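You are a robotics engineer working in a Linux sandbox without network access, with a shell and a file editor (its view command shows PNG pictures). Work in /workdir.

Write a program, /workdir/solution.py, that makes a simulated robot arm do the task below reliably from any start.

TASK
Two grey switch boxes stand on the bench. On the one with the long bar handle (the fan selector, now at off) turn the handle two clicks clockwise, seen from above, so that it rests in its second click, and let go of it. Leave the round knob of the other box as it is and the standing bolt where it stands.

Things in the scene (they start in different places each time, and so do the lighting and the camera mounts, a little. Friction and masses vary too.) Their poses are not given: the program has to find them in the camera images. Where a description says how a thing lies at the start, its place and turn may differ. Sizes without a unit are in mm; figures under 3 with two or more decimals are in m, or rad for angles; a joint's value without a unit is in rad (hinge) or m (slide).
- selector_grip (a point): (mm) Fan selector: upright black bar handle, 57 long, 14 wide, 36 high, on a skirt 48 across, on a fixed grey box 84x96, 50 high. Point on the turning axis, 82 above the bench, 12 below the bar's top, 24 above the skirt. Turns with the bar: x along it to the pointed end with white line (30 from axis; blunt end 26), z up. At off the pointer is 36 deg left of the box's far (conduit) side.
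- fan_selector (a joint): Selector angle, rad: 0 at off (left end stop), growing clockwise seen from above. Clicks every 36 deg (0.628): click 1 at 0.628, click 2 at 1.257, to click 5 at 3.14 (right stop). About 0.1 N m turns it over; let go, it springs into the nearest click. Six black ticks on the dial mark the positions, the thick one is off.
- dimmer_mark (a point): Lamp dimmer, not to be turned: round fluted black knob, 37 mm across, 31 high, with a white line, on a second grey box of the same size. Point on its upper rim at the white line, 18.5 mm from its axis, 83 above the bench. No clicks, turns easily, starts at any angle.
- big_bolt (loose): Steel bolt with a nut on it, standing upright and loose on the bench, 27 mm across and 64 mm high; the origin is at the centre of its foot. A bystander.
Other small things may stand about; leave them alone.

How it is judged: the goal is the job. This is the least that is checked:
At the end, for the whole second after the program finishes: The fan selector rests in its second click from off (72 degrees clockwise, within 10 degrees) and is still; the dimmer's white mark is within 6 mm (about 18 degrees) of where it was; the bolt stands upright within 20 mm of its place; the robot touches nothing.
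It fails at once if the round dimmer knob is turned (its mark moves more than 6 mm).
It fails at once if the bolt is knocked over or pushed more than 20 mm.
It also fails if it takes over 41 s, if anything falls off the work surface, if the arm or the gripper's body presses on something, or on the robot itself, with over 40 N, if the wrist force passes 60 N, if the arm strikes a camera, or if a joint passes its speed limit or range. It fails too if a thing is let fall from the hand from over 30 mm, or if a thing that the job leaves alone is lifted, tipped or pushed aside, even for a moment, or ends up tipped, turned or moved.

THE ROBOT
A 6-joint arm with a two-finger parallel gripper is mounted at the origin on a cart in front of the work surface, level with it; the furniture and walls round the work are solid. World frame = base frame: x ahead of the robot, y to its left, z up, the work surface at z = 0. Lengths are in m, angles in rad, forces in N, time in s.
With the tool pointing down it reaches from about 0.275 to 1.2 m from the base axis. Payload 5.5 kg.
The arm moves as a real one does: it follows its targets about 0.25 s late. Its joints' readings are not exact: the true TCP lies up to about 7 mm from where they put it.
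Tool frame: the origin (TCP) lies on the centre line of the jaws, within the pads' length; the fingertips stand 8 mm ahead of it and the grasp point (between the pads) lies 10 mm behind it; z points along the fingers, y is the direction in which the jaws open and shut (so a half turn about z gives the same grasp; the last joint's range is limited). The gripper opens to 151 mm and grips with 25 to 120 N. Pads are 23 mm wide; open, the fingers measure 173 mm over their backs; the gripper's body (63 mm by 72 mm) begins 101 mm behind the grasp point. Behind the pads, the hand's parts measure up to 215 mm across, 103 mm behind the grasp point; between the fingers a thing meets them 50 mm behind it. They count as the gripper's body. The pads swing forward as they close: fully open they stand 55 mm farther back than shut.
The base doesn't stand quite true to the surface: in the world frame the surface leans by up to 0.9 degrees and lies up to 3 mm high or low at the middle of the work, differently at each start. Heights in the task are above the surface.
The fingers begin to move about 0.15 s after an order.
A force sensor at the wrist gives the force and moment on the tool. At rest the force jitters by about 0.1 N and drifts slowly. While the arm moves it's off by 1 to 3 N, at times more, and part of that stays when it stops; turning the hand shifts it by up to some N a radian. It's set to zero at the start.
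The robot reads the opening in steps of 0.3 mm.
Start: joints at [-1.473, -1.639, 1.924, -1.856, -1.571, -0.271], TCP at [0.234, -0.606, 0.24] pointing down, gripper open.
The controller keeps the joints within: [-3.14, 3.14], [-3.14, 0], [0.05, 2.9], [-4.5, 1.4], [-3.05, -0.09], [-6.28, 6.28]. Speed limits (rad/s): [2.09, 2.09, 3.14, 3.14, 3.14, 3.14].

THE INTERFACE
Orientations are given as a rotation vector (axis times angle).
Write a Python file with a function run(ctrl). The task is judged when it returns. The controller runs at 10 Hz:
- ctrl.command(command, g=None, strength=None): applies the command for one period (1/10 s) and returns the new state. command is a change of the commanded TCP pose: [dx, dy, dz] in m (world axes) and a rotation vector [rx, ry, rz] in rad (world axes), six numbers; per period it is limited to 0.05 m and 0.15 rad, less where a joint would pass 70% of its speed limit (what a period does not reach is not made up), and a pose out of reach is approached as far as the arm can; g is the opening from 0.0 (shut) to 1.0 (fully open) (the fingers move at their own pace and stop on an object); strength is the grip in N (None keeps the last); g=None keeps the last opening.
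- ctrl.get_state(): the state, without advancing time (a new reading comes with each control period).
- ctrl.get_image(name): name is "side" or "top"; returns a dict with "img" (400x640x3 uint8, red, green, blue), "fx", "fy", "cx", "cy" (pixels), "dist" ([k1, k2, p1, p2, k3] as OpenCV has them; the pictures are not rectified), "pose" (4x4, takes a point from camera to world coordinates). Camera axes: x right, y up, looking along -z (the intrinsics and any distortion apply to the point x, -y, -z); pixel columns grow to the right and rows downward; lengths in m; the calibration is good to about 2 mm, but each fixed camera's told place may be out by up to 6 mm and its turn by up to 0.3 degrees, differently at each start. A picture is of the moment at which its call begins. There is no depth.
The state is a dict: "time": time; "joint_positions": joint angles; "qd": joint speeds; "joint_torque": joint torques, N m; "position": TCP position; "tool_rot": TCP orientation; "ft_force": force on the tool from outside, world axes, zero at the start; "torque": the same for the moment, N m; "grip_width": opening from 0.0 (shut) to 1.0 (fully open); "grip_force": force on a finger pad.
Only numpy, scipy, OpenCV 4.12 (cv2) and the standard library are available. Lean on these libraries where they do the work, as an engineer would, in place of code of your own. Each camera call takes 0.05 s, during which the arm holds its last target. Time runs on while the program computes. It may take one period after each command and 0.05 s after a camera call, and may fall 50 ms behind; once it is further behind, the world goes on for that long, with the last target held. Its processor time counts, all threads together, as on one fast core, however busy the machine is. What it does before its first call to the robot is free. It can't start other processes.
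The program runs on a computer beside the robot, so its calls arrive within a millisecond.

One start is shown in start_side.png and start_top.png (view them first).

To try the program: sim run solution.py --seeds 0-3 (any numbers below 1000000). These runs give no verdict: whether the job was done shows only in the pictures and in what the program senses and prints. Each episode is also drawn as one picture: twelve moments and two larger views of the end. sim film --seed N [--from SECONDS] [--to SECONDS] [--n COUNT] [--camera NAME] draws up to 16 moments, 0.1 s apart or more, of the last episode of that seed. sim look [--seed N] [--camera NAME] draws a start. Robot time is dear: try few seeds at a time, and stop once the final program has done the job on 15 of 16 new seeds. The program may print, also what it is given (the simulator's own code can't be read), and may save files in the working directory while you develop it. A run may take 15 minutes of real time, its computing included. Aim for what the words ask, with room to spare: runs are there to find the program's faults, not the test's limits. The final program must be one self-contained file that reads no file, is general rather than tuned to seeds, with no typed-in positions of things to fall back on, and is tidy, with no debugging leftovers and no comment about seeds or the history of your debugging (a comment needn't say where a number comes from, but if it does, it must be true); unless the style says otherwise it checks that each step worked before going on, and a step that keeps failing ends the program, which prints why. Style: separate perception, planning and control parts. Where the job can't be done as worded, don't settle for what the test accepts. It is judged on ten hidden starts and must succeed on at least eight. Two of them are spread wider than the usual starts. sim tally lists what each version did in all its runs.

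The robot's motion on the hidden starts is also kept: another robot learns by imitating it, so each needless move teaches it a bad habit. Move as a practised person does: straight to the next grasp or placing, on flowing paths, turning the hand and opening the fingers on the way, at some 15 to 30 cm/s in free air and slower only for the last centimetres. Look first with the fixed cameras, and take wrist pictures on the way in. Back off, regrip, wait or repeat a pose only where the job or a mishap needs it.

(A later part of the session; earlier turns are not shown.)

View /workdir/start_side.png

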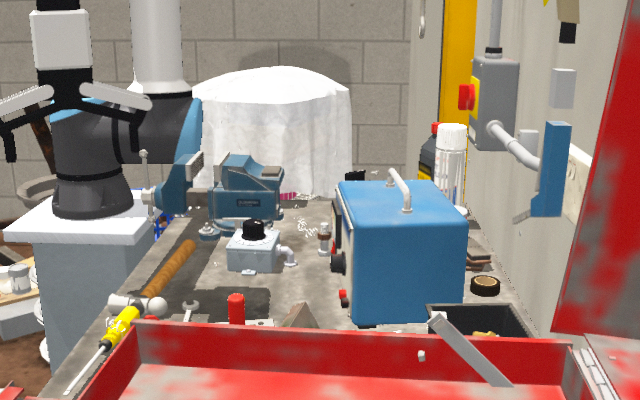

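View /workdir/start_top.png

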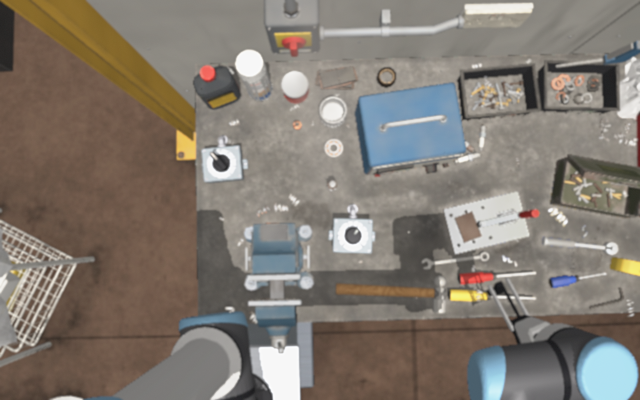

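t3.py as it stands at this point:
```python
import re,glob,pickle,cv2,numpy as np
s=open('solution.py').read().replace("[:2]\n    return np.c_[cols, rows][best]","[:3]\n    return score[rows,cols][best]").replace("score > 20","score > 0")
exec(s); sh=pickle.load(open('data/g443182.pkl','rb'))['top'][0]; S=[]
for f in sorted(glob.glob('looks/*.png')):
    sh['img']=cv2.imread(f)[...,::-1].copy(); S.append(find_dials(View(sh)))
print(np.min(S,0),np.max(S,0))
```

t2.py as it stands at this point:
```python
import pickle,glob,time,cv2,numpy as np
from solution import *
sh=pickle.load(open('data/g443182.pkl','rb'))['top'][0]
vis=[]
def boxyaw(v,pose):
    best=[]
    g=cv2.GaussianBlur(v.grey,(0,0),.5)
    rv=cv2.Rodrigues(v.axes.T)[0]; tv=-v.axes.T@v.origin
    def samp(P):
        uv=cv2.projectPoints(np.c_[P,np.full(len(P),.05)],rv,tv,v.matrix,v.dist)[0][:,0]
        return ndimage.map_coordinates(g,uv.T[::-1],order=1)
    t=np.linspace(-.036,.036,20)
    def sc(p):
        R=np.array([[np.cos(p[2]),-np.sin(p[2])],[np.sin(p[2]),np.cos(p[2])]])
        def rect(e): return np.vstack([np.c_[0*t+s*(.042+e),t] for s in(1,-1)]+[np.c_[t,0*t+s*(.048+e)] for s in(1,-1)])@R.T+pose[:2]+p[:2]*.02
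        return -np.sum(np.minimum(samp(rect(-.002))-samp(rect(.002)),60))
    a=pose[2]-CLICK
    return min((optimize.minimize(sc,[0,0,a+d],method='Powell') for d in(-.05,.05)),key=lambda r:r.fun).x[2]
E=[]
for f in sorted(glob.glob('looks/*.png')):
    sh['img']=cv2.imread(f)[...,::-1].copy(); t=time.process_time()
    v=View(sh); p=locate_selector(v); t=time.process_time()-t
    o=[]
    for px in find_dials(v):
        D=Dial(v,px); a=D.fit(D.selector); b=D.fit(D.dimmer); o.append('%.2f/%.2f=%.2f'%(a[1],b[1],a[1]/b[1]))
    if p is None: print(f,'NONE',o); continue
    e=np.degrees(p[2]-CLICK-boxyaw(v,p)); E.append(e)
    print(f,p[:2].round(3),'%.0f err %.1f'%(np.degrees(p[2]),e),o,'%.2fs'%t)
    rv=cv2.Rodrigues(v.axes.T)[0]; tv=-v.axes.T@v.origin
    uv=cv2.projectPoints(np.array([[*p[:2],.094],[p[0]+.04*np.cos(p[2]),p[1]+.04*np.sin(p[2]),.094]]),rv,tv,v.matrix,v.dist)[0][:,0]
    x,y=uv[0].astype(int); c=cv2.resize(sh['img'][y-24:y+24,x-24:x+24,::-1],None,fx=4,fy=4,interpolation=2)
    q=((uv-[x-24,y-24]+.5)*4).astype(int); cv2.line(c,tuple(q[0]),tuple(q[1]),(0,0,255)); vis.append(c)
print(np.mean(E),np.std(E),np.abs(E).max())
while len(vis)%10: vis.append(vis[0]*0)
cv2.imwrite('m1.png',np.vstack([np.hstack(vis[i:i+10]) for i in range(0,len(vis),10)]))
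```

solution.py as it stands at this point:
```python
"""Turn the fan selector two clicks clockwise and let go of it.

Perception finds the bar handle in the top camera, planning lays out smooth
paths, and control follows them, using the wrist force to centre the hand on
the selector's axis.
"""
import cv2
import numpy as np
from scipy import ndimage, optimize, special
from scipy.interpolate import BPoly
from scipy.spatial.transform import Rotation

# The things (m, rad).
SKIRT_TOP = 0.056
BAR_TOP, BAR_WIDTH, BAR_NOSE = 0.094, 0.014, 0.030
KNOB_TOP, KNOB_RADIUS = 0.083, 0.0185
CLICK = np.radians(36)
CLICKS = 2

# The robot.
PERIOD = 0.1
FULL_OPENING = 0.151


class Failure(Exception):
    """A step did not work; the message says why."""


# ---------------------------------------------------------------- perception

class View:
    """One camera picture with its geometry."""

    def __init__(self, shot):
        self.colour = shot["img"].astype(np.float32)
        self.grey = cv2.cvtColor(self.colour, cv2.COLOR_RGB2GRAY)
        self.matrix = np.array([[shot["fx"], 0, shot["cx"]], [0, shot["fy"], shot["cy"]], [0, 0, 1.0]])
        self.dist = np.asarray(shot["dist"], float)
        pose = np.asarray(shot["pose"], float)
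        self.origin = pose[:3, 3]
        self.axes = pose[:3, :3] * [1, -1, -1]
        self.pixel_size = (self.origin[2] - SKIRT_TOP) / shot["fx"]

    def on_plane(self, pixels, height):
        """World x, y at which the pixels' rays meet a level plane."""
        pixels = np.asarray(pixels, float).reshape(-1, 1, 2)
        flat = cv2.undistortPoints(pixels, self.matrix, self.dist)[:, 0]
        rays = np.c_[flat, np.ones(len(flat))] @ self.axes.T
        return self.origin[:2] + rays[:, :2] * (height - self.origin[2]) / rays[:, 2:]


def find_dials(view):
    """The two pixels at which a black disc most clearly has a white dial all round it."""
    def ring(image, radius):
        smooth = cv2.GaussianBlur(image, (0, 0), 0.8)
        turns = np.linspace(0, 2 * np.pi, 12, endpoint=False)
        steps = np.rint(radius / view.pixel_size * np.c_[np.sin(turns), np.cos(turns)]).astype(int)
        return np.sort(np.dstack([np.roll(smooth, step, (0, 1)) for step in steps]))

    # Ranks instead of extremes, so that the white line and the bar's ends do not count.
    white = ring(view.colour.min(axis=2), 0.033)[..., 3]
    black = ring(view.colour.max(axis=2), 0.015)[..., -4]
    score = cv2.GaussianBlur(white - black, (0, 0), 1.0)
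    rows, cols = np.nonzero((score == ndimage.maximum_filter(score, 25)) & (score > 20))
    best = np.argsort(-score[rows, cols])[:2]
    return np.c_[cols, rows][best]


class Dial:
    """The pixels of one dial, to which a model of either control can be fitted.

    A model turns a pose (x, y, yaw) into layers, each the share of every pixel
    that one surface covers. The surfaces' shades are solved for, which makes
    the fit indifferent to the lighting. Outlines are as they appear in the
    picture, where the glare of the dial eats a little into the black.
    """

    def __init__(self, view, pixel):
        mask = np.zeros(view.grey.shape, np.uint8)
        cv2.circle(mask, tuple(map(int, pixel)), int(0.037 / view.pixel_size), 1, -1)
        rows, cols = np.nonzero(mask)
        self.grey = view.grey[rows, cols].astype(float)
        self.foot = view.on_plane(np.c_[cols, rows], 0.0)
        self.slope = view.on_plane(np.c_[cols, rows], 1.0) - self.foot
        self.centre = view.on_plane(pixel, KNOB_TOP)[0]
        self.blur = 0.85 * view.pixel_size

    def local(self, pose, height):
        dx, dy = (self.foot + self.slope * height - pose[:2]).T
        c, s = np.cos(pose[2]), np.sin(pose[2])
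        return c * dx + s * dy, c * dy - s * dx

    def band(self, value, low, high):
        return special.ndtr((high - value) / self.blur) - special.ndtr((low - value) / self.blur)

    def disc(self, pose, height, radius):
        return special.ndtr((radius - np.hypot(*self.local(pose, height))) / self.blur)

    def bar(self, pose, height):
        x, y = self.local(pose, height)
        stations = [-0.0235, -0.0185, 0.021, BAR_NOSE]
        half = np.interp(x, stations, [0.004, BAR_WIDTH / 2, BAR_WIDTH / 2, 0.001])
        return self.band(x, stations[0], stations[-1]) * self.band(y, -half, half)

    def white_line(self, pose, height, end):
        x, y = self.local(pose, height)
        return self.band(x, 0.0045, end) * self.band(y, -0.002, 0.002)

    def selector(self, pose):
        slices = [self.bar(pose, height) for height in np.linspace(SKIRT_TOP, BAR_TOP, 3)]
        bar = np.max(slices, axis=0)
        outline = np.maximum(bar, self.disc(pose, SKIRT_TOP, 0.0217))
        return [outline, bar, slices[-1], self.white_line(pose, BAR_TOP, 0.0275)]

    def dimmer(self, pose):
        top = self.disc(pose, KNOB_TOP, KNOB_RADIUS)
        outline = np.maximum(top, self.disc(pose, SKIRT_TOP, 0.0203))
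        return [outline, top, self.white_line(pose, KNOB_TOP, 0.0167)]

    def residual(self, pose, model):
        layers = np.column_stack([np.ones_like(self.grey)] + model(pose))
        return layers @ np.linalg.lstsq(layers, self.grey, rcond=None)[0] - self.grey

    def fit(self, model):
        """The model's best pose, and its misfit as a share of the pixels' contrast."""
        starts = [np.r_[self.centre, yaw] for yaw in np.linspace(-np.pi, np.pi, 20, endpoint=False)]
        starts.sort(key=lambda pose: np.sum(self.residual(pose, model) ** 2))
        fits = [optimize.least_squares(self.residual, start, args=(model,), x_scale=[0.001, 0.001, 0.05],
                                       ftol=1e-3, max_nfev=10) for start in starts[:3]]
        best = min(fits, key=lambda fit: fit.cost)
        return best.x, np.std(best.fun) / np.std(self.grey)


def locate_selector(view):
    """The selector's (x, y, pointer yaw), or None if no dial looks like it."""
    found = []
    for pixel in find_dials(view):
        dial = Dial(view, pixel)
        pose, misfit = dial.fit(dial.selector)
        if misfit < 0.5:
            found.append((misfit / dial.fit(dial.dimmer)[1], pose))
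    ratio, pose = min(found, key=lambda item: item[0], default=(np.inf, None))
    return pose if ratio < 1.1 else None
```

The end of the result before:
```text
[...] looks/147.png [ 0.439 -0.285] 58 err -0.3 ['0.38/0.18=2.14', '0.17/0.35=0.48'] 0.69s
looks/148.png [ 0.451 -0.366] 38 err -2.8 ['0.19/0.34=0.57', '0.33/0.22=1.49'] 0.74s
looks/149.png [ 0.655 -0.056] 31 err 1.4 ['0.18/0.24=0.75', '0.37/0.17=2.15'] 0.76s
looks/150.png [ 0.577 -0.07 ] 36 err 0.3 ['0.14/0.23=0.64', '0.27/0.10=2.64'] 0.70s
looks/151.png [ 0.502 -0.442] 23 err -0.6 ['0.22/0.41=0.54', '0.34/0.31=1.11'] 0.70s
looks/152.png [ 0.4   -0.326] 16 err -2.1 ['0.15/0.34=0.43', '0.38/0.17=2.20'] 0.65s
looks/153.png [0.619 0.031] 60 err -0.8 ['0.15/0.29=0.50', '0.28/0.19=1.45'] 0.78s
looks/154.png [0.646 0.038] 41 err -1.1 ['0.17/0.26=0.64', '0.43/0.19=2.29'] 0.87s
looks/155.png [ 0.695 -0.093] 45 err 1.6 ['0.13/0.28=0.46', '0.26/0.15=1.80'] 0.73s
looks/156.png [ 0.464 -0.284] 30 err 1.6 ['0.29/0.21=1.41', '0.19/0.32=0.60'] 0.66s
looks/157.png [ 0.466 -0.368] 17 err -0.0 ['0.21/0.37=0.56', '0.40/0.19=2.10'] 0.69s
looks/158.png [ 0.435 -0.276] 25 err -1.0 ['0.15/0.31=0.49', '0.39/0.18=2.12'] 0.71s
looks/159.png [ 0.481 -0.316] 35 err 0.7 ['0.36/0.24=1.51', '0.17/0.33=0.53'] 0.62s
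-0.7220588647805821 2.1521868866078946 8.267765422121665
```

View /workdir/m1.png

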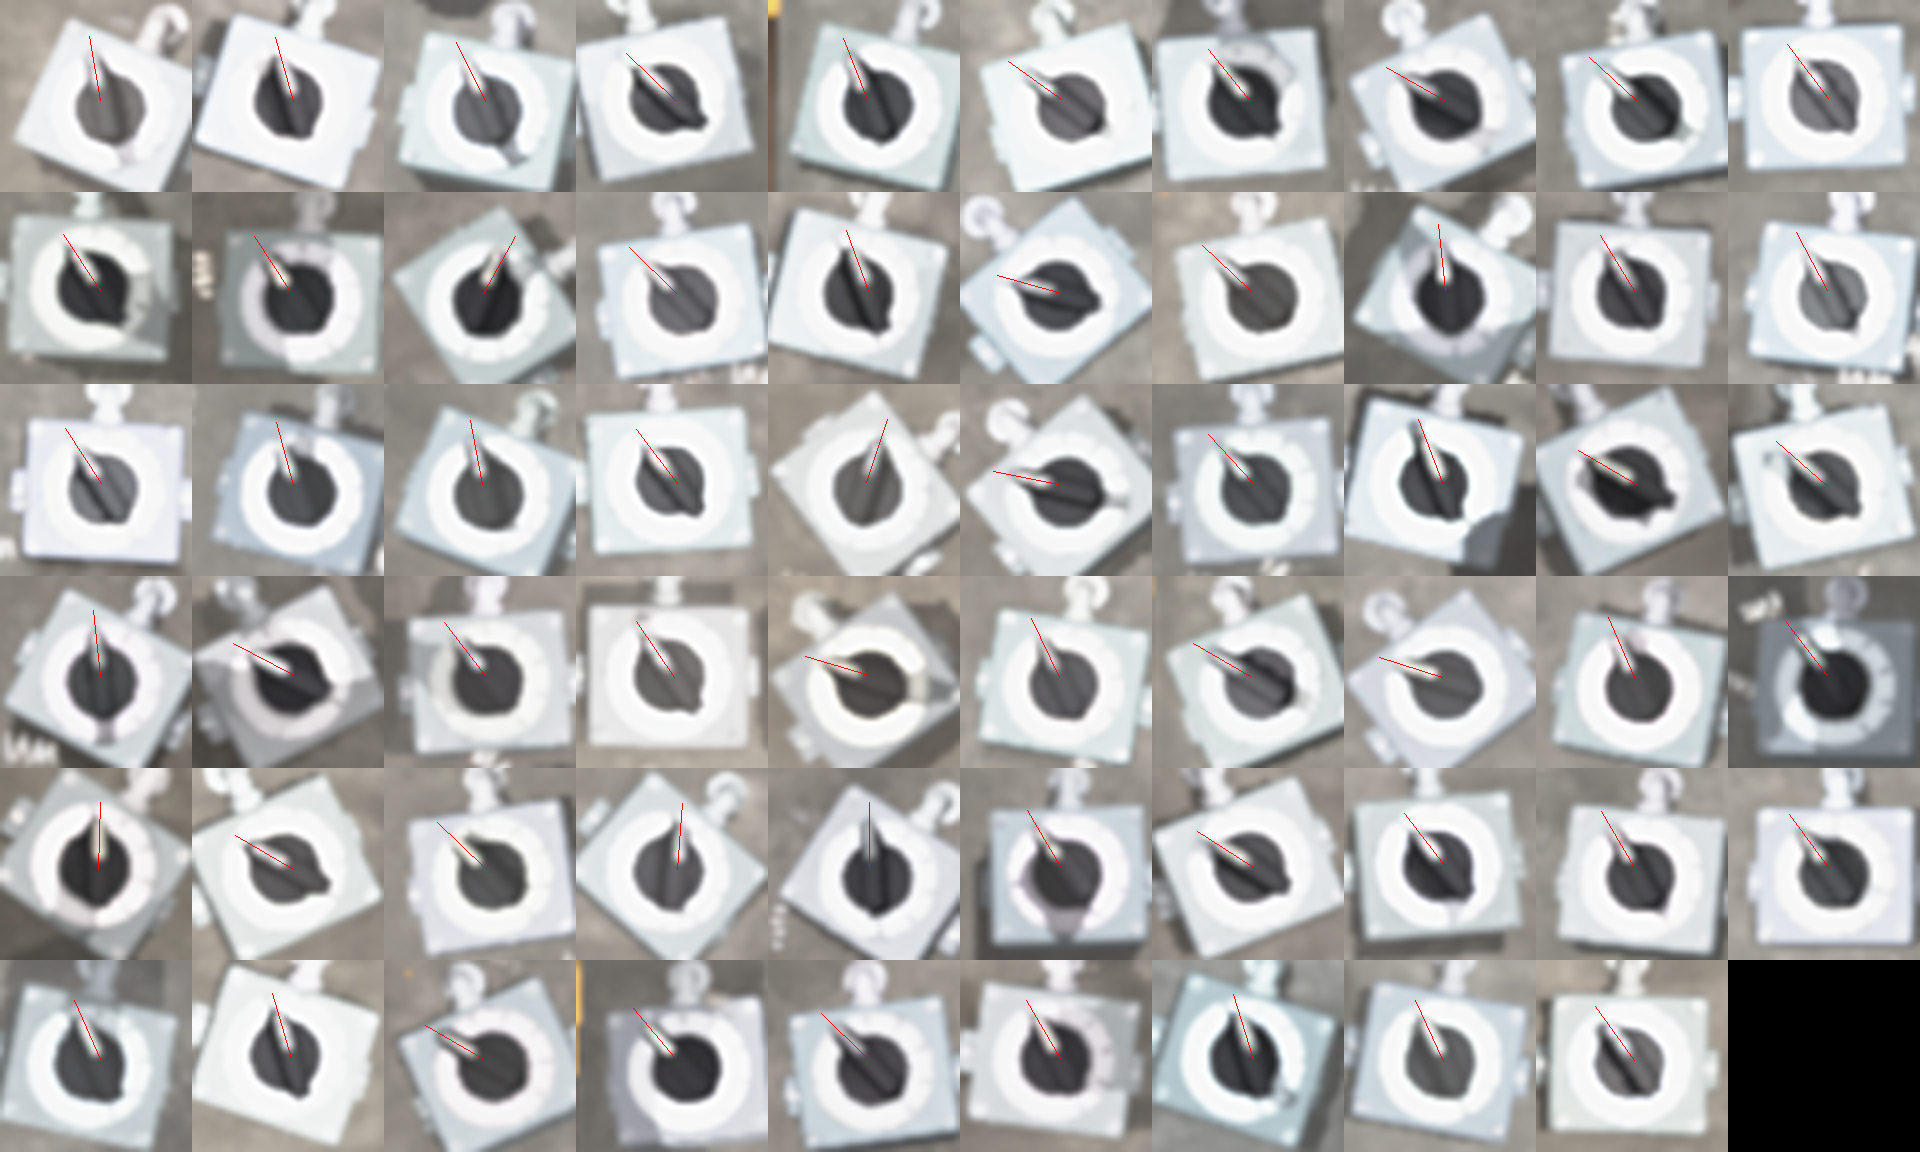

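```bash
cd /workdir; python3 - <<'E'
s=open('solution.py').read()
s=s.replace('''        self.blur = 0.85 * view.pixel_size
''','''        self.blur = 0.85 * view.pixel_size
        bearing = np.arctan2(rows - pixel[1], cols - pixel[0])
        self.shadows = np.column_stack([wave(k * bearing) for k in range(1, 5) for wave in (np.cos, np.sin)])
''')
s=s.replace('''        layers = np.column_stack([np.ones_like(self.grey)] + model(pose))
        return layers @ np.linalg.lstsq(layers, self.grey, rcond=None)[0] - self.grey
''','''        outline, *surfaces = model(pose)
        dial = 1 - outline
        layers = np.column_stack([outline, *surfaces, dial, dial[:, None] * self.shadows])
        gram = layers.T @ layers + 1e-6 * np.eye(layers.shape[1])
        return layers @ np.linalg.solve(gram, layers.T @ self.grey) - self.grey
''')
s=s.replace("ratio < 1.1","ratio < 1.2")
open('solution.py','w').write(s)
E
export OMP_NUM_THREADS=1;  python3 t2.py > o.txt; awk '{print}' o.txt | grep -E "NONE|err -?([3-9]|[1-9][0-9])\.|=(0.[89]|1.[0-3])"; tail -1 o.txt
cat > t3.py <<'E'
import re,glob,pickle,cv2,numpy as np
s=open('solution.py').read().replace("[:2]\n    return np.c_[cols, rows][best]","[:3]\n    return np.c_[cols,rows,score[rows,cols]][best]").replace("score > 20","score > 0")
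exec(s); sh=pickle.load(open('data/g443182.pkl','rb'))['top'][0]; S=[]
for f in sorted(glob.glob('looks/*.png')):
    sh['img']=cv2.imread(f)[...,::-1].copy(); r=find_dials(View(sh))
    if r[1,2]-r[2,2]<40: print(f,r.round().tolist())
E
python3 t3.py; python3 -c "
import cv2,numpy as np
cv2.imwrite('m2.png',np.vstack([cv2.resize(cv2.imread(f'looks/{i}.png')[100:280,170:450],None,fx=3,fy=3,interpolation=2) for i in (123,146)]))"
```

View /workdir/m2.png

```text
looks/102.png [ 0.682 -0.144] 26 err 2.1 ['0.29/0.17=1.72', '0.25/0.26=0.94'] 0.83s
looks/104.png NONE ['0.33/0.26=1.30', '0.31/0.16=2.00']
looks/105.png [0.621 0.009] 55 err 1.1 ['0.42/0.22=1.96', '0.20/0.25=0.80'] 0.75s
looks/108.png [ 0.583 -0.011] 47 err 0.6 ['0.35/0.14=2.52', '0.21/0.24=0.86'] 0.80s
looks/112.png NONE ['0.30/0.24=1.27', '0.22/0.12=1.79']
looks/118.png [ 0.469 -0.295] 32 err -0.4 ['0.13/0.28=0.48', '0.31/0.25=1.27'] 0.79s
looks/121.png NONE ['0.34/0.20=1.65', '0.37/0.15=2.54']
looks/122.png [ 0.672 -0.056] 11 err -3.0 ['0.16/0.24=0.68', '0.31/0.11=2.73'] 0.69s
looks/123.png NONE ['0.29/0.15=1.95', '0.37/0.30=1.21']
looks/124.png [ 0.39  -0.363] 38 err -1.3 ['0.25/0.31=0.81', '0.39/0.24=1.59'] 0.64s
looks/136.png [ 0.593 -0.123] 26 err -0.5 ['0.16/0.18=0.87', '0.36/0.15=2.46'] 0.67s
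looks/139.png [ 0.649 -0.109] 25 err -0.5 ['0.29/0.16=1.81', '0.19/0.18=1.03'] 0.87s
looks/141.png [ 0.402 -0.282] -1 err -3.1 ['0.13/0.29=0.43', '0.39/0.18=2.19'] 0.66s
looks/146.png [ 0.657 -0.109] 34 err -4.5 ['0.26/0.33=0.79', '0.35/0.19=1.82'] 0.72s
looks/149.png [ 0.655 -0.056] 31 err 1.2 ['0.17/0.21=0.81', '0.37/0.17=2.18'] 0.75s
looks/151.png [ 0.504 -0.442] -156 err 0.5 ['0.29/0.33=0.87', '0.26/0.20=1.30'] 0.79s
-0.5501747839916213 1.538664763557636 4.547793667444208
looks/111.png [[383.0, 237.0, 147.0], [256.0, 185.0, 124.0], [254.0, 394.0, 104.0]]
looks/119.png [[369.0, 248.0, 116.0], [267.0, 194.0, 101.0], [605.0, 107.0, 77.0]]
looks/120.png [[351.0, 242.0, 109.0], [302.0, 195.0, 108.0], [605.0, 107.0, 78.0]]
looks/151.png [[415.0, 219.0, 137.0], [258.0, 161.0, 96.0], [234.0, 394.0, 73.0]]
looks/154.png [[222.0, 161.0, 149.0], [374.0, 244.0, 147.0], [246.0, 394.0, 107.0]]
```

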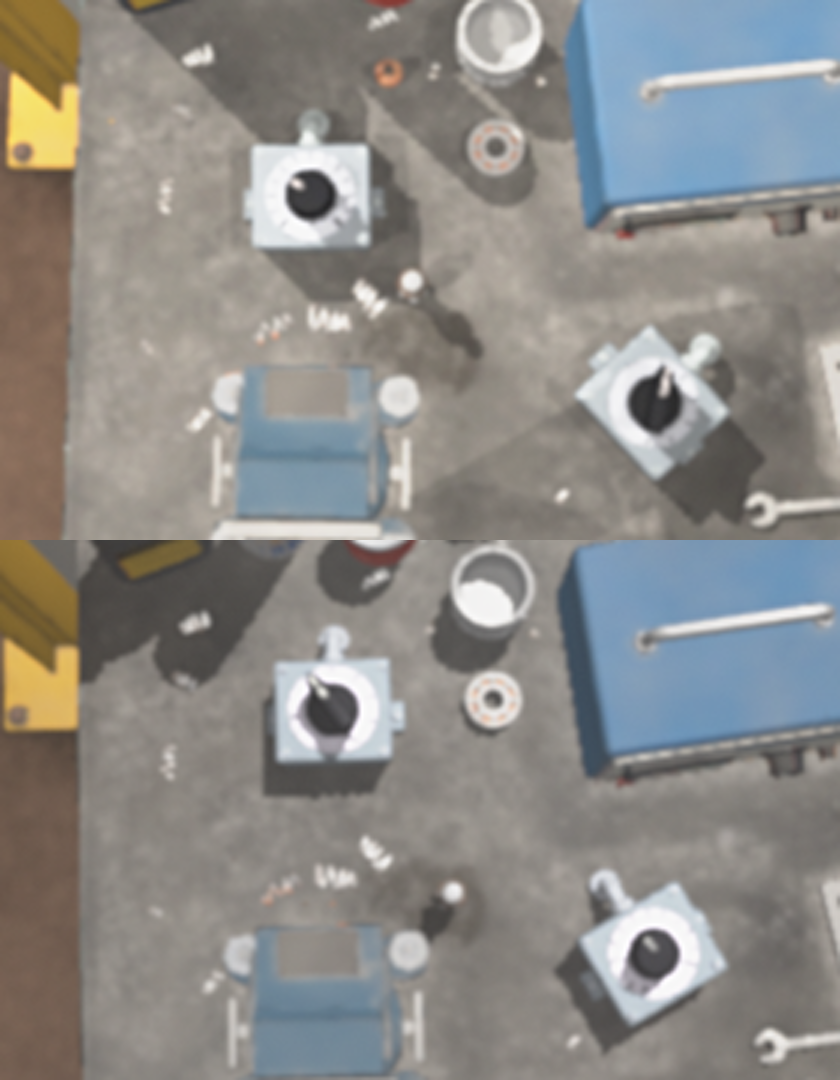

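```bash
cd /workdir; python3 - <<'E'
s=open('solution.py').read()
s=s.replace('''        self.centre = view.on_plane(pixel, KNOB_TOP)[0]
''','')
s=s.replace('''for wave in (np.cos, np.sin)])
''','''for wave in (np.cos, np.sin)])
        self.centre = self.refine(np.r_[view.on_plane(pixel, SKIRT_TOP)[0], 0.0], self.skirt).x[:2]
''')
s=s.replace('''    def selector(self''','''    def skirt(self, pose):
        return [self.disc(pose, SKIRT_TOP, 0.0217)]

    def selector(self''').replace("np.maximum(bar, self.disc(pose, SKIRT_TOP, 0.0217))","np.maximum(bar, *self.skirt(pose))")
a=s.index("    def fit(");b=s.index("def locate_selector")
s=s[:a]+'''    def refine(self, pose, model):
        return optimize.least_squares(self.residual, pose, args=(model,), x_scale=[0.001, 0.001, 0.05],
                                      ftol=3e-3, max_nfev=10)

    def fit(self, model):
        """The model's best pose, and its misfit as a share of the pixels' contrast."""
        starts = [np.r_[self.centre, yaw] for yaw in np.linspace(-np.pi, np.pi, 24, endpoint=False)]
        costs = np.array([np.sum(self.residual(pose, model) ** 2) for pose in starts])
        dips = np.nonzero(costs == ndimage.minimum_filter1d(costs, 3, mode="wrap"))[0]
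        fits = [self.refine(starts[i], model) for i in sorted(dips, key=costs.__getitem__)[:3]]
        best = min(fits, key=lambda fit: fit.cost)
        return best.x, np.std(best.fun) / np.std(self.grey)


def box_yaw(view, centre, guess):
    """The yaw near the guess at which the outline of the box's lid lies on the strongest edges."""
    along = np.linspace(-0.036, 0.036, 16)

    def outline(margin):
        """Points along the four sides, as complex numbers in the box's frame."""
        far, side = BOX_DEPTH / 2 + margin, BOX_WIDTH / 2 + margin
        return np.r_[far + 1j * along, -far + 1j * along, along + 1j * side, along - 1j * side]

    yaws = guess + np.radians(np.arange(-12, 12.1, 0.5))
    turn = np.exp(1j * yaws)[:, None]
    inside, outside = (view.shade(complex(*centre) + turn * outline(m), BOX_TOP) for m in (-0.002, 0.002))
    return yaws[np.argmax(np.minimum(inside - outside, 60).sum(axis=1))]


def locate_selector(view):
    """The selector's axis (x, y) and its pointer's yaw at off, or None if no dial looks like it."""
    found = []
    for pixel in find_dials(view):
        dial = Dial(view, pixel)
        pose, misfit = dial.fit(dial.selector)
        if misfit < 0.4:
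            found.append((misfit / dial.fit(dial.dimmer)[1], pose))
    ratio, pose = min(found, key=lambda item: item[0], default=(np.inf, None))
    if ratio > 1.2:
        return None
    return np.r_[pose[:2], box_yaw(view, pose[:2], pose[2] - OFF_ANGLE) + OFF_ANGLE]
'''
s=s.replace('''SKIRT_TOP = 0.056''','''BOX_TOP, BOX_DEPTH, BOX_WIDTH = 0.050, 0.084, 0.096
SKIRT_TOP = 0.056''').replace("CLICK = np","OFF_ANGLE = np.radians(36)      # pointer at off, left of the box's far side\nCLICK = np")
s=s.replace('''/ rays[:, 2:]
''','''/ rays[:, 2:]

    def shade(self, places, height):
        """Grey levels at places (x + iy) on a level plane."""
        points = np.c_[places.real.ravel(), places.imag.ravel(), np.full(places.size, height)]
        pixels = cv2.projectPoints((points - self.origin) @ self.axes, np.zeros(3), np.zeros(3),
                                   self.matrix, self.dist)[0][:, 0]
        return ndimage.map_coordinates(self.grey, pixels.T[::-1], order=1).reshape(places.shape)
''')
s=s.replace('''    score = cv2.GaussianBlur(white - black, (0, 0), 1.0)
''','''    score = np.pad(cv2.GaussianBlur(white - black, (0, 0), 1.0)[20:-20, 20:-20], 20)
''').replace("The two pixels","The three pixels").replace("[:2]\n    return np.c_[cols, rows][best]","[:3]\n    return np.c_[cols, rows][best]").replace("score > 20","score > max(20, 0.5 * score.max())")
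open('solution.py','w').write(s)
E
export OMP_NUM_THREADS=1;  python3 t2.py 
```

```text
looks/100.png [0.635 0.037] 12 err 0.2 ['0.30/0.15=2.04', '0.19/0.28=0.68'] 0.63s
looks/101.png [ 0.433 -0.313] 18 err -0.5 ['0.19/0.29=0.66', '0.38/0.23=1.63', '0.33/0.46=0.71'] 0.89s
looks/102.png [ 0.682 -0.144] 25 err 0.5 ['0.29/0.17=1.72', '0.25/0.26=0.94'] 0.52s
looks/103.png [ 0.429 -0.428] 49 err 0.8 ['0.19/0.34=0.56', '0.40/0.20=2.04', '0.34/0.47=0.74'] 0.74s
looks/104.png [0.587 0.027] 23 err -0.0 ['0.17/0.26=0.64', '0.31/0.16=1.99'] 0.64s
looks/105.png [0.621 0.009] 54 err 0.1 ['0.42/0.22=1.95', '0.20/0.25=0.80', '0.36/0.43=0.83'] 0.71s
looks/106.png [ 0.44  -0.349] 41 err -0.0 ['0.13/0.32=0.41', '0.28/0.18=1.62'] 0.56s
looks/107.png [ 0.568 -0.164] 62 err 0.0 ['0.12/0.22=0.52', '0.31/0.12=2.52'] 0.49s
looks/108.png [ 0.583 -0.011] 46 err 0.1 ['0.35/0.14=2.52', '0.21/0.24=0.86'] 0.55s
looks/109.png [ 0.385 -0.279] 39 err 1.0 ['0.31/0.19=1.58', '0.19/0.32=0.58'] 0.56s
looks/110.png [ 0.4   -0.335] 34 err 0.3 ['0.14/0.32=0.45', '0.29/0.14=2.03'] 0.58s
looks/111.png [ 0.587 -0.048] 33 err -0.3 ['0.33/0.15=2.17', '0.17/0.28=0.61'] 0.54s
looks/112.png [ 0.617 -0.103] -21 err -0.2 ['0.16/0.24=0.65', '0.22/0.12=1.79'] 0.45s
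looks/113.png [ 0.756 -0.947] -23 err -1.6 ['0.16/0.21=0.78', '0.36/0.15=2.40', '0.34/0.45=0.76'] 0.79s
looks/114.png [ 0.464 -0.44 ] 21 err -0.7 ['0.15/0.34=0.46', '0.31/0.16=1.96'] 0.48s
looks/115.png [ 0.5   -0.294] 76 err 0.4 ['0.12/0.30=0.41', '0.31/0.16=2.01'] 0.48s
looks/116.png [0.605 0.04 ] 49 err -0.1 ['0.15/0.20=0.74', '0.27/0.10=2.56'] 0.48s
looks/117.png [ 0.605 -0.111] 6 err 0.1 ['0.18/0.23=0.79', '0.30/0.18=1.70'] 0.55s
looks/118.png [ 0.469 -0.295] 32 err 0.1 ['0.13/0.28=0.48', '0.31/0.24=1.30'] 0.52s
looks/119.png [ 0.564 -0.077] 30 err 0.0 ['0.36/0.21=1.67', '0.19/0.26=0.73', '0.35/0.41=0.84'] 0.75s
looks/120.png [ 0.561 -0.165] 34 err 0.3 ['0.37/0.16=2.32', '0.18/0.25=0.72', '0.36/0.45=0.81'] 0.74s
looks/121.png [ 0.554 -0.03 ] 22 err 0.4 ['0.18/0.20=0.88', '0.33/0.15=2.21'] 0.62s
looks/122.png [ 0.672 -0.056] 14 err 0.0 ['0.16/0.24=0.68', '0.31/0.11=2.74', '0.37/0.43=0.87'] 0.72s
looks/123.png [ 0.465 -0.375] -12 err 0.0 ['0.26/0.15=1.71', '0.17/0.30=0.57'] 0.62s
looks/124.png [ 0.39  -0.363] 39 err 0.2 ['0.25/0.31=0.81', '0.39/0.26=1.48'] 0.48s
looks/125.png [ 0.595 -0.165] -17 err -0.1 ['0.32/0.14=2.22', '0.14/0.25=0.57'] 0.49s
looks/126.png [0.623 0.009] 77 err 0.6 ['0.29/0.11=2.78', '0.16/0.26=0.62'] 0.46s
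looks/127.png [ 0.59  -0.148] 41 err -0.1 ['0.14/0.24=0.58', '0.31/0.12=2.63'] 0.57s
looks/128.png [ 0.466 -0.385] 23 err 0.2 ['0.35/0.22=1.59', '0.26/0.34=0.75', '0.34/0.45=0.77'] 0.77s
looks/129.png [ 0.415 -0.379] 61 err -0.1 ['0.22/0.39=0.57', '0.24/0.18=1.32'] 0.47s
looks/130.png [ 0.449 -0.264] 49 err 0.4 ['0.27/0.16=1.66', '0.17/0.29=0.60', '0.35/0.43=0.83'] 0.80s
looks/131.png [ 0.575 -0.166] 8 err 0.6 ['0.28/0.15=1.85', '0.18/0.24=0.73'] 0.50s
looks/132.png [ 0.552 -0.246] 64 err -0.4 ['0.20/0.32=0.64', '0.33/0.19=1.73', '0.37/0.45=0.80'] 0.66s
looks/133.png [ 0.576 -0.148] 40 err -0.0 ['0.29/0.12=2.45', '0.15/0.24=0.61'] 0.60s
looks/134.png [ 0.419 -0.337] 35 err -0.0 ['0.30/0.16=1.85', '0.16/0.31=0.52'] 0.53s
looks/135.png [ 0.653 -0.144] 71 err 0.1 ['0.28/0.15=1.90', '0.20/0.26=0.79'] 0.50s
looks/136.png [ 0.749 -0.948] -20 err -48.8 ['0.16/0.18=0.87', '0.33/0.15=2.27', '0.34/0.45=0.76'] 0.83s
looks/137.png [0.591 0.031] 59 err -0.0 ['0.26/0.12=2.07', '0.20/0.26=0.79', '0.37/0.43=0.85'] 0.70s
looks/138.png [ 0.608 -0.132] 73 err 0.2 ['0.14/0.22=0.65', '0.34/0.14=2.45'] 0.48s
looks/139.png [ 0.649 -0.109] 26 err 0.5 ['0.29/0.16=1.81', '0.19/0.18=1.03'] 0.52s
looks/140.png [ 0.693 -0.024] 35 err 0.1 ['0.26/0.14=1.90', '0.22/0.28=0.79'] 0.49s
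looks/141.png [ 0.402 -0.282] 2 err -0.1 ['0.13/0.29=0.43', '0.35/0.18=1.99'] 0.41s
looks/142.png [ 0.436 -0.377] 61 err -0.3 ['0.14/0.32=0.44', '0.33/0.14=2.40', '0.36/0.42=0.86'] 0.66s
looks/143.png [ 0.586 -0.056] 45 err -0.1 ['0.18/0.23=0.78', '0.28/0.13=2.17'] 0.54s
looks/144.png [ 0.495 -0.378] -5 err 0.4 ['0.17/0.28=0.61', '0.33/0.14=2.32', '0.37/0.44=0.84'] 0.77s
looks/145.png [ 0.672 -0.026] 3 err 0.2 ['0.15/0.23=0.64', '0.29/0.11=2.58'] 0.47s
looks/146.png [ 0.787 -0.934] -16 err -66.5 ['0.26/0.33=0.78', '0.31/0.19=1.59', '0.33/0.43=0.77'] 0.77s
looks/147.png [ 0.439 -0.285] 58 err 0.4 ['0.36/0.18=2.03', '0.16/0.31=0.50'] 0.54s
looks/148.png [ 0.452 -0.366] 41 err -0.2 ['0.18/0.30=0.61', '0.33/0.22=1.52'] 0.52s
looks/149.png [ 0.655 -0.056] 30 err 0.2 ['0.17/0.21=0.81', '0.37/0.17=2.16'] 0.50s
looks/150.png [ 0.577 -0.07 ] 37 err 0.7 ['0.14/0.20=0.70', '0.27/0.10=2.66'] 0.52s
looks/151.png [ 0.502 -0.442] 23 err -0.3 ['0.16/0.33=0.47', '0.26/0.20=1.32'] 0.51s
looks/152.png [ 0.4   -0.326] 17 err -0.6 ['0.14/0.31=0.47', '0.38/0.17=2.21'] 0.49s
looks/153.png [0.619 0.031] 61 err -0.1 ['0.14/0.24=0.60', '0.27/0.17=1.55'] 0.50s
looks/154.png [0.646 0.038] 43 err 1.1 ['0.15/0.22=0.67', '0.37/0.17=2.23'] 0.52s
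looks/155.png [ 0.695 -0.093] 44 err 0.5 ['0.12/0.23=0.53', '0.26/0.14=1.82'] 0.51s
looks/156.png [ 0.463 -0.283] 29 err 0.3 ['0.26/0.13=2.02', '0.12/0.28=0.45'] 0.53s
looks/157.png [ 0.466 -0.368] 18 err 0.6 ['0.17/0.31=0.54', '0.36/0.17=2.15'] 0.56s
looks/158.png [ 0.435 -0.276] 26 err -0.1 ['0.15/0.29=0.51', '0.38/0.18=2.12', '0.33/0.45=0.72'] 0.83s
looks/159.png [ 0.481 -0.316] 35 err 0.1 ['0.37/0.24=1.52', '0.17/0.31=0.56', '0.32/0.47=0.69'] 0.84s
-1.8250604102451435 10.495688280144249 66.48839024150483
Traceback (most recent call last):
  File "/workdir/t2.py", line 35, in <module>
    cv2.imwrite('m1.png',np.vstack([np.hstack(vis[i:i+10]) for i in range(0,len(vis),10)]))
                         ~~~~~~~~~^^^^^^^^^^^^^^^^^^^^^^^^^^^^^^^^^^^^^^^^^^^^^^^^^^^^^^^^
ValueError: all the input array dimensions except for the concatenation axis must match exactly, but along dimension 1, the array at index 0 has size 1920 and the array at index 1 has size 1900
```

```bash
cd /workdir; python3 - <<'E'
s=open('solution.py').read()
a=s.index("def box_yaw")
s=s[:a]+'''def fit_lid(view, centre, yaws):
    """Of the yaws, the one that lays the box's outline on the strongest edges, and their mean step in grey."""
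    along = np.linspace(-0.036, 0.036, 12)

    def outline(margin):
        """Points along the four sides, as complex numbers in the box's frame."""
        far, side = BOX_DEPTH / 2 + margin, BOX_WIDTH / 2 + margin
        return np.r_[far + 1j * along, -far + 1j * along, along + 1j * side, along - 1j * side]

    turn = np.exp(1j * yaws)[:, None]
    inside, outside = (view.shade(complex(*centre) + turn * outline(m), BOX_TOP) for m in (-0.002, 0.002))
    steps = np.clip(inside - outside, -60, 60).mean(axis=1)
    return yaws[np.argmax(steps)], steps.max()


def locate_selector(view):
    """The selector's axis (x, y) and its pointer's yaw at off, or None if no dial looks like it."""
    dials = [Dial(view, pixel) for pixel in find_dials(view)]
    edges = [fit_lid(view, dial.centre, np.radians(np.arange(0, 180, 3)))[1] for dial in dials]
    found = []
    for dial in [dials[i] for i in np.argsort(edges)[::-1][:2] if edges[i] > 12]:
        pose, misfit = dial.fit(dial.selector)
        if misfit < 0.4:
            found.append((misfit / dial.fit(dial.dimmer)[1], pose))
    ratio, pose = min(found, key=lambda item: item[0], default=(np.inf, None))
    if ratio > 1.2:
        return None
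    # The box's long edges give the angle more finely than the short bar does.
    box_yaw, _ = fit_lid(view, pose[:2], pose[2] - OFF_ANGLE + np.radians(np.arange(-12, 12.1, 0.5)))
    return np.r_[pose[:2], box_yaw + OFF_ANGLE]
'''
open('solution.py','w').write(s)
t=open('t2.py').read()
t=t.replace("o.append('%.2f/%.2f=%.2f'%(a[1],b[1],a[1]/b[1]))","o.append('%.2f/%.2f=%.2f e%.0f'%(a[1],b[1],a[1]/b[1],fit_lid(v,D.centre,np.radians(np.arange(0,180,3)))[1]))")
open('t2.py','w').write(t)
E
export OMP_NUM_THREADS=1;  python3 t2.py | cut -c7-
```

```text
100.png [0.635 0.037] 12 err 0.2 ['0.30/0.15=2.04 e46', '0.19/0.28=0.68 e48'] 0.64s
101.png [ 0.433 -0.313] 18 err -0.5 ['0.19/0.29=0.66 e51', '0.38/0.23=1.63 e49', '0.33/0.46=0.71 e3'] 0.59s
102.png [ 0.682 -0.144] 24 err 0.0 ['0.29/0.17=1.72 e40', '0.25/0.26=0.94 e45'] 0.53s
103.png [ 0.429 -0.428] 49 err 0.8 ['0.19/0.34=0.56 e57', '0.40/0.20=2.04 e47', '0.34/0.47=0.74 e3'] 0.50s
104.png [0.587 0.027] 23 err -0.0 ['0.17/0.26=0.64 e49', '0.31/0.16=1.99 e48'] 0.59s
105.png [0.621 0.009] 54 err 0.1 ['0.42/0.22=1.95 e50', '0.20/0.25=0.80 e46', '0.36/0.43=0.83 e4'] 0.51s
106.png [ 0.44  -0.349] 40 err -1.0 ['0.13/0.32=0.41 e46', '0.28/0.18=1.62 e29'] 0.57s
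107.png [ 0.568 -0.164] 62 err 0.0 ['0.12/0.22=0.52 e41', '0.31/0.12=2.52 e47'] 0.50s
108.png [ 0.583 -0.011] 46 err -0.4 ['0.35/0.14=2.52 e45', '0.21/0.24=0.86 e48'] 0.60s
109.png [ 0.385 -0.279] 39 err 1.0 ['0.31/0.19=1.58 e48', '0.19/0.32=0.58 e44'] 0.57s
110.png [ 0.4   -0.335] 33 err -0.2 ['0.14/0.32=0.45 e39', '0.29/0.14=2.03 e40'] 0.63s
111.png [ 0.587 -0.048] 33 err -0.3 ['0.33/0.15=2.17 e35', '0.17/0.28=0.61 e30'] 0.63s
112.png [ 0.617 -0.103] -21 err -0.2 ['0.16/0.24=0.65 e44', '0.22/0.12=1.79 e42'] 0.54s
113.png [ 0.581 -0.063] 45 err 0.3 ['0.16/0.21=0.78 e46', '0.36/0.15=2.40 e41', '0.34/0.45=0.76 e5'] 0.50s
114.png [ 0.464 -0.44 ] 21 err -0.1 ['0.15/0.34=0.46 e55', '0.31/0.16=1.96 e49'] 0.57s
115.png [ 0.5   -0.294] 76 err 0.4 ['0.12/0.30=0.41 e42', '0.31/0.16=2.01 e48'] 0.56s
116.png [0.605 0.04 ] 49 err 0.3 ['0.15/0.20=0.74 e46', '0.27/0.10=2.56 e47'] 0.62s
117.png [ 0.605 -0.111] 6 err -0.4 ['0.18/0.23=0.79 e41', '0.30/0.18=1.70 e33'] 0.66s
118.png [ 0.469 -0.295] 32 err 0.1 ['0.13/0.28=0.48 e45', '0.31/0.24=1.30 e47'] 0.59s
119.png [ 0.564 -0.077] 30 err 0.0 ['0.36/0.21=1.67 e42', '0.19/0.26=0.73 e43', '0.35/0.41=0.84 e3'] 0.48s
120.png [ 0.561 -0.165] 34 err 0.3 ['0.37/0.16=2.32 e46', '0.18/0.25=0.72 e42', '0.36/0.45=0.81 e3'] 0.54s
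121.png [ 0.554 -0.03 ] 21 err -0.1 ['0.18/0.20=0.88 e35', '0.33/0.15=2.21 e27'] 0.64s
122.png [ 0.672 -0.056] 14 err -0.5 ['0.16/0.24=0.68 e47', '0.31/0.11=2.74 e39', '0.37/0.43=0.87 e3'] 0.54s
123.png [ 0.465 -0.375] -12 err 0.0 ['0.26/0.15=1.71 e47', '0.17/0.30=0.57 e39'] 0.57s
124.png [ 0.39  -0.363] 39 err 0.2 ['0.25/0.31=0.81 e44', '0.39/0.26=1.48 e49'] 0.51s
125.png [ 0.595 -0.165] -17 err -0.6 ['0.32/0.14=2.22 e40', '0.14/0.25=0.57 e45'] 0.55s
126.png [0.623 0.009] 77 err 0.0 ['0.29/0.11=2.78 e50', '0.16/0.26=0.62 e44'] 0.58s
127.png [ 0.59  -0.148] 41 err -0.1 ['0.14/0.24=0.58 e34', '0.31/0.12=2.63 e40'] 0.58s
128.png [ 0.466 -0.385] 23 err 0.2 ['0.35/0.22=1.59 e45', '0.26/0.34=0.75 e51', '0.34/0.45=0.77 e3'] 0.53s
129.png [ 0.415 -0.379] 61 err -0.1 ['0.22/0.39=0.57 e52', '0.24/0.18=1.32 e46'] 0.54s
130.png [ 0.449 -0.264] 48 err -0.1 ['0.27/0.16=1.66 e49', '0.17/0.29=0.60 e51', '0.35/0.43=0.83 e5'] 0.65s
131.png [ 0.575 -0.166] 8 err 0.0 ['0.28/0.15=1.85 e46', '0.18/0.24=0.73 e48'] 0.54s
132.png [ 0.552 -0.246] 64 err -0.4 ['0.20/0.32=0.64 e39', '0.33/0.19=1.73 e33', '0.37/0.45=0.80 e5'] 0.57s
133.png [ 0.576 -0.148] 40 err -0.0 ['0.29/0.12=2.45 e44', '0.15/0.24=0.61 e37'] 0.57s
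134.png [ 0.419 -0.337] 35 err -0.0 ['0.30/0.16=1.85 e46', '0.16/0.31=0.52 e44'] 0.55s
135.png [ 0.653 -0.144] 71 err 0.1 ['0.28/0.15=1.90 e37', '0.20/0.26=0.79 e36'] 0.57s
136.png [ 0.593 -0.123] 27 err 0.5 ['0.16/0.18=0.87 e37', '0.33/0.15=2.27 e43', '0.34/0.45=0.76 e4'] 0.48s
137.png [0.591 0.031] 59 err -0.0 ['0.26/0.12=2.07 e44', '0.20/0.26=0.79 e47', '0.37/0.43=0.85 e4'] 0.52s
138.png [ 0.608 -0.132] 73 err 0.2 ['0.14/0.22=0.65 e32', '0.34/0.14=2.45 e43'] 0.53s
139.png [ 0.649 -0.109] 26 err 0.5 ['0.29/0.16=1.81 e40', '0.19/0.18=1.03 e47'] 0.55s
140.png [ 0.693 -0.024] 35 err 0.1 ['0.26/0.14=1.90 e33', '0.22/0.28=0.79 e23'] 0.62s
141.png [ 0.402 -0.282] 2 err 0.4 ['0.13/0.29=0.43 e35', '0.35/0.18=1.99 e42'] 0.60s
142.png [ 0.436 -0.377] 61 err -0.3 ['0.14/0.32=0.44 e50', '0.33/0.14=2.40 e44', '0.36/0.42=0.86 e3'] 0.56s
143.png [ 0.586 -0.056] 45 err 0.4 ['0.18/0.23=0.78 e47', '0.28/0.13=2.17 e41'] 0.55s
144.png [ 0.495 -0.378] -5 err 0.4 ['0.17/0.28=0.61 e47', '0.33/0.14=2.32 e44', '0.37/0.44=0.84 e3'] 0.55s
145.png [ 0.672 -0.026] 3 err 0.2 ['0.15/0.23=0.64 e53', '0.29/0.11=2.58 e49'] 0.49s
146.png [ 0.657 -0.108] 38 err -0.7 ['0.26/0.33=0.78 e40', '0.31/0.19=1.59 e44', '0.33/0.43=0.77 e2'] 0.57s
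147.png [ 0.439 -0.285] 58 err 0.4 ['0.36/0.18=2.03 e48', '0.16/0.31=0.50 e52'] 0.47s
148.png [ 0.452 -0.366] 41 err -0.2 ['0.18/0.30=0.61 e46', '0.33/0.22=1.52 e46'] 0.60s
149.png [ 0.655 -0.056] 30 err 0.2 ['0.17/0.21=0.81 e50', '0.37/0.17=2.16 e47'] 0.59s
150.png [ 0.577 -0.07 ] 36 err 0.2 ['0.14/0.20=0.70 e47', '0.27/0.10=2.66 e44'] 0.58s
151.png [ 0.502 -0.442] 24 err 0.2 ['0.16/0.33=0.47 e41', '0.26/0.20=1.32 e24'] 0.58s
152.png [ 0.4   -0.326] 17 err -0.6 ['0.14/0.31=0.47 e48', '0.38/0.17=2.21 e41'] 0.57s
153.png [0.619 0.031] 61 err -0.1 ['0.14/0.24=0.60 e44', '0.27/0.17=1.55 e43'] 0.54s
154.png [0.646 0.038] 43 err 0.6 ['0.15/0.22=0.67 e31', '0.37/0.17=2.23 e38'] 0.53s
155.png [ 0.695 -0.093] 44 err -0.0 ['0.12/0.23=0.53 e39', '0.26/0.14=1.82 e49'] 0.57s
156.png [ 0.463 -0.283] 29 err 0.3 ['0.26/0.13=2.02 e36', '0.12/0.28=0.45 e39'] 0.59s
157.png [ 0.466 -0.368] 18 err 0.6 ['0.17/0.31=0.54 e39', '0.36/0.17=2.15 e41'] 0.58s
158.png [ 0.435 -0.276] 26 err -0.1 ['0.15/0.29=0.51 e36', '0.38/0.18=2.12 e33', '0.33/0.45=0.72 e3'] 0.57s
159.png [ 0.481 -0.316] 35 err 0.1 ['0.37/0.24=1.52 e37', '0.17/0.31=0.56 e45', '0.32/0.47=0.69 e4'] 0.55s
0631112575886 0.35918160619676787 1.0156608344742564
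```

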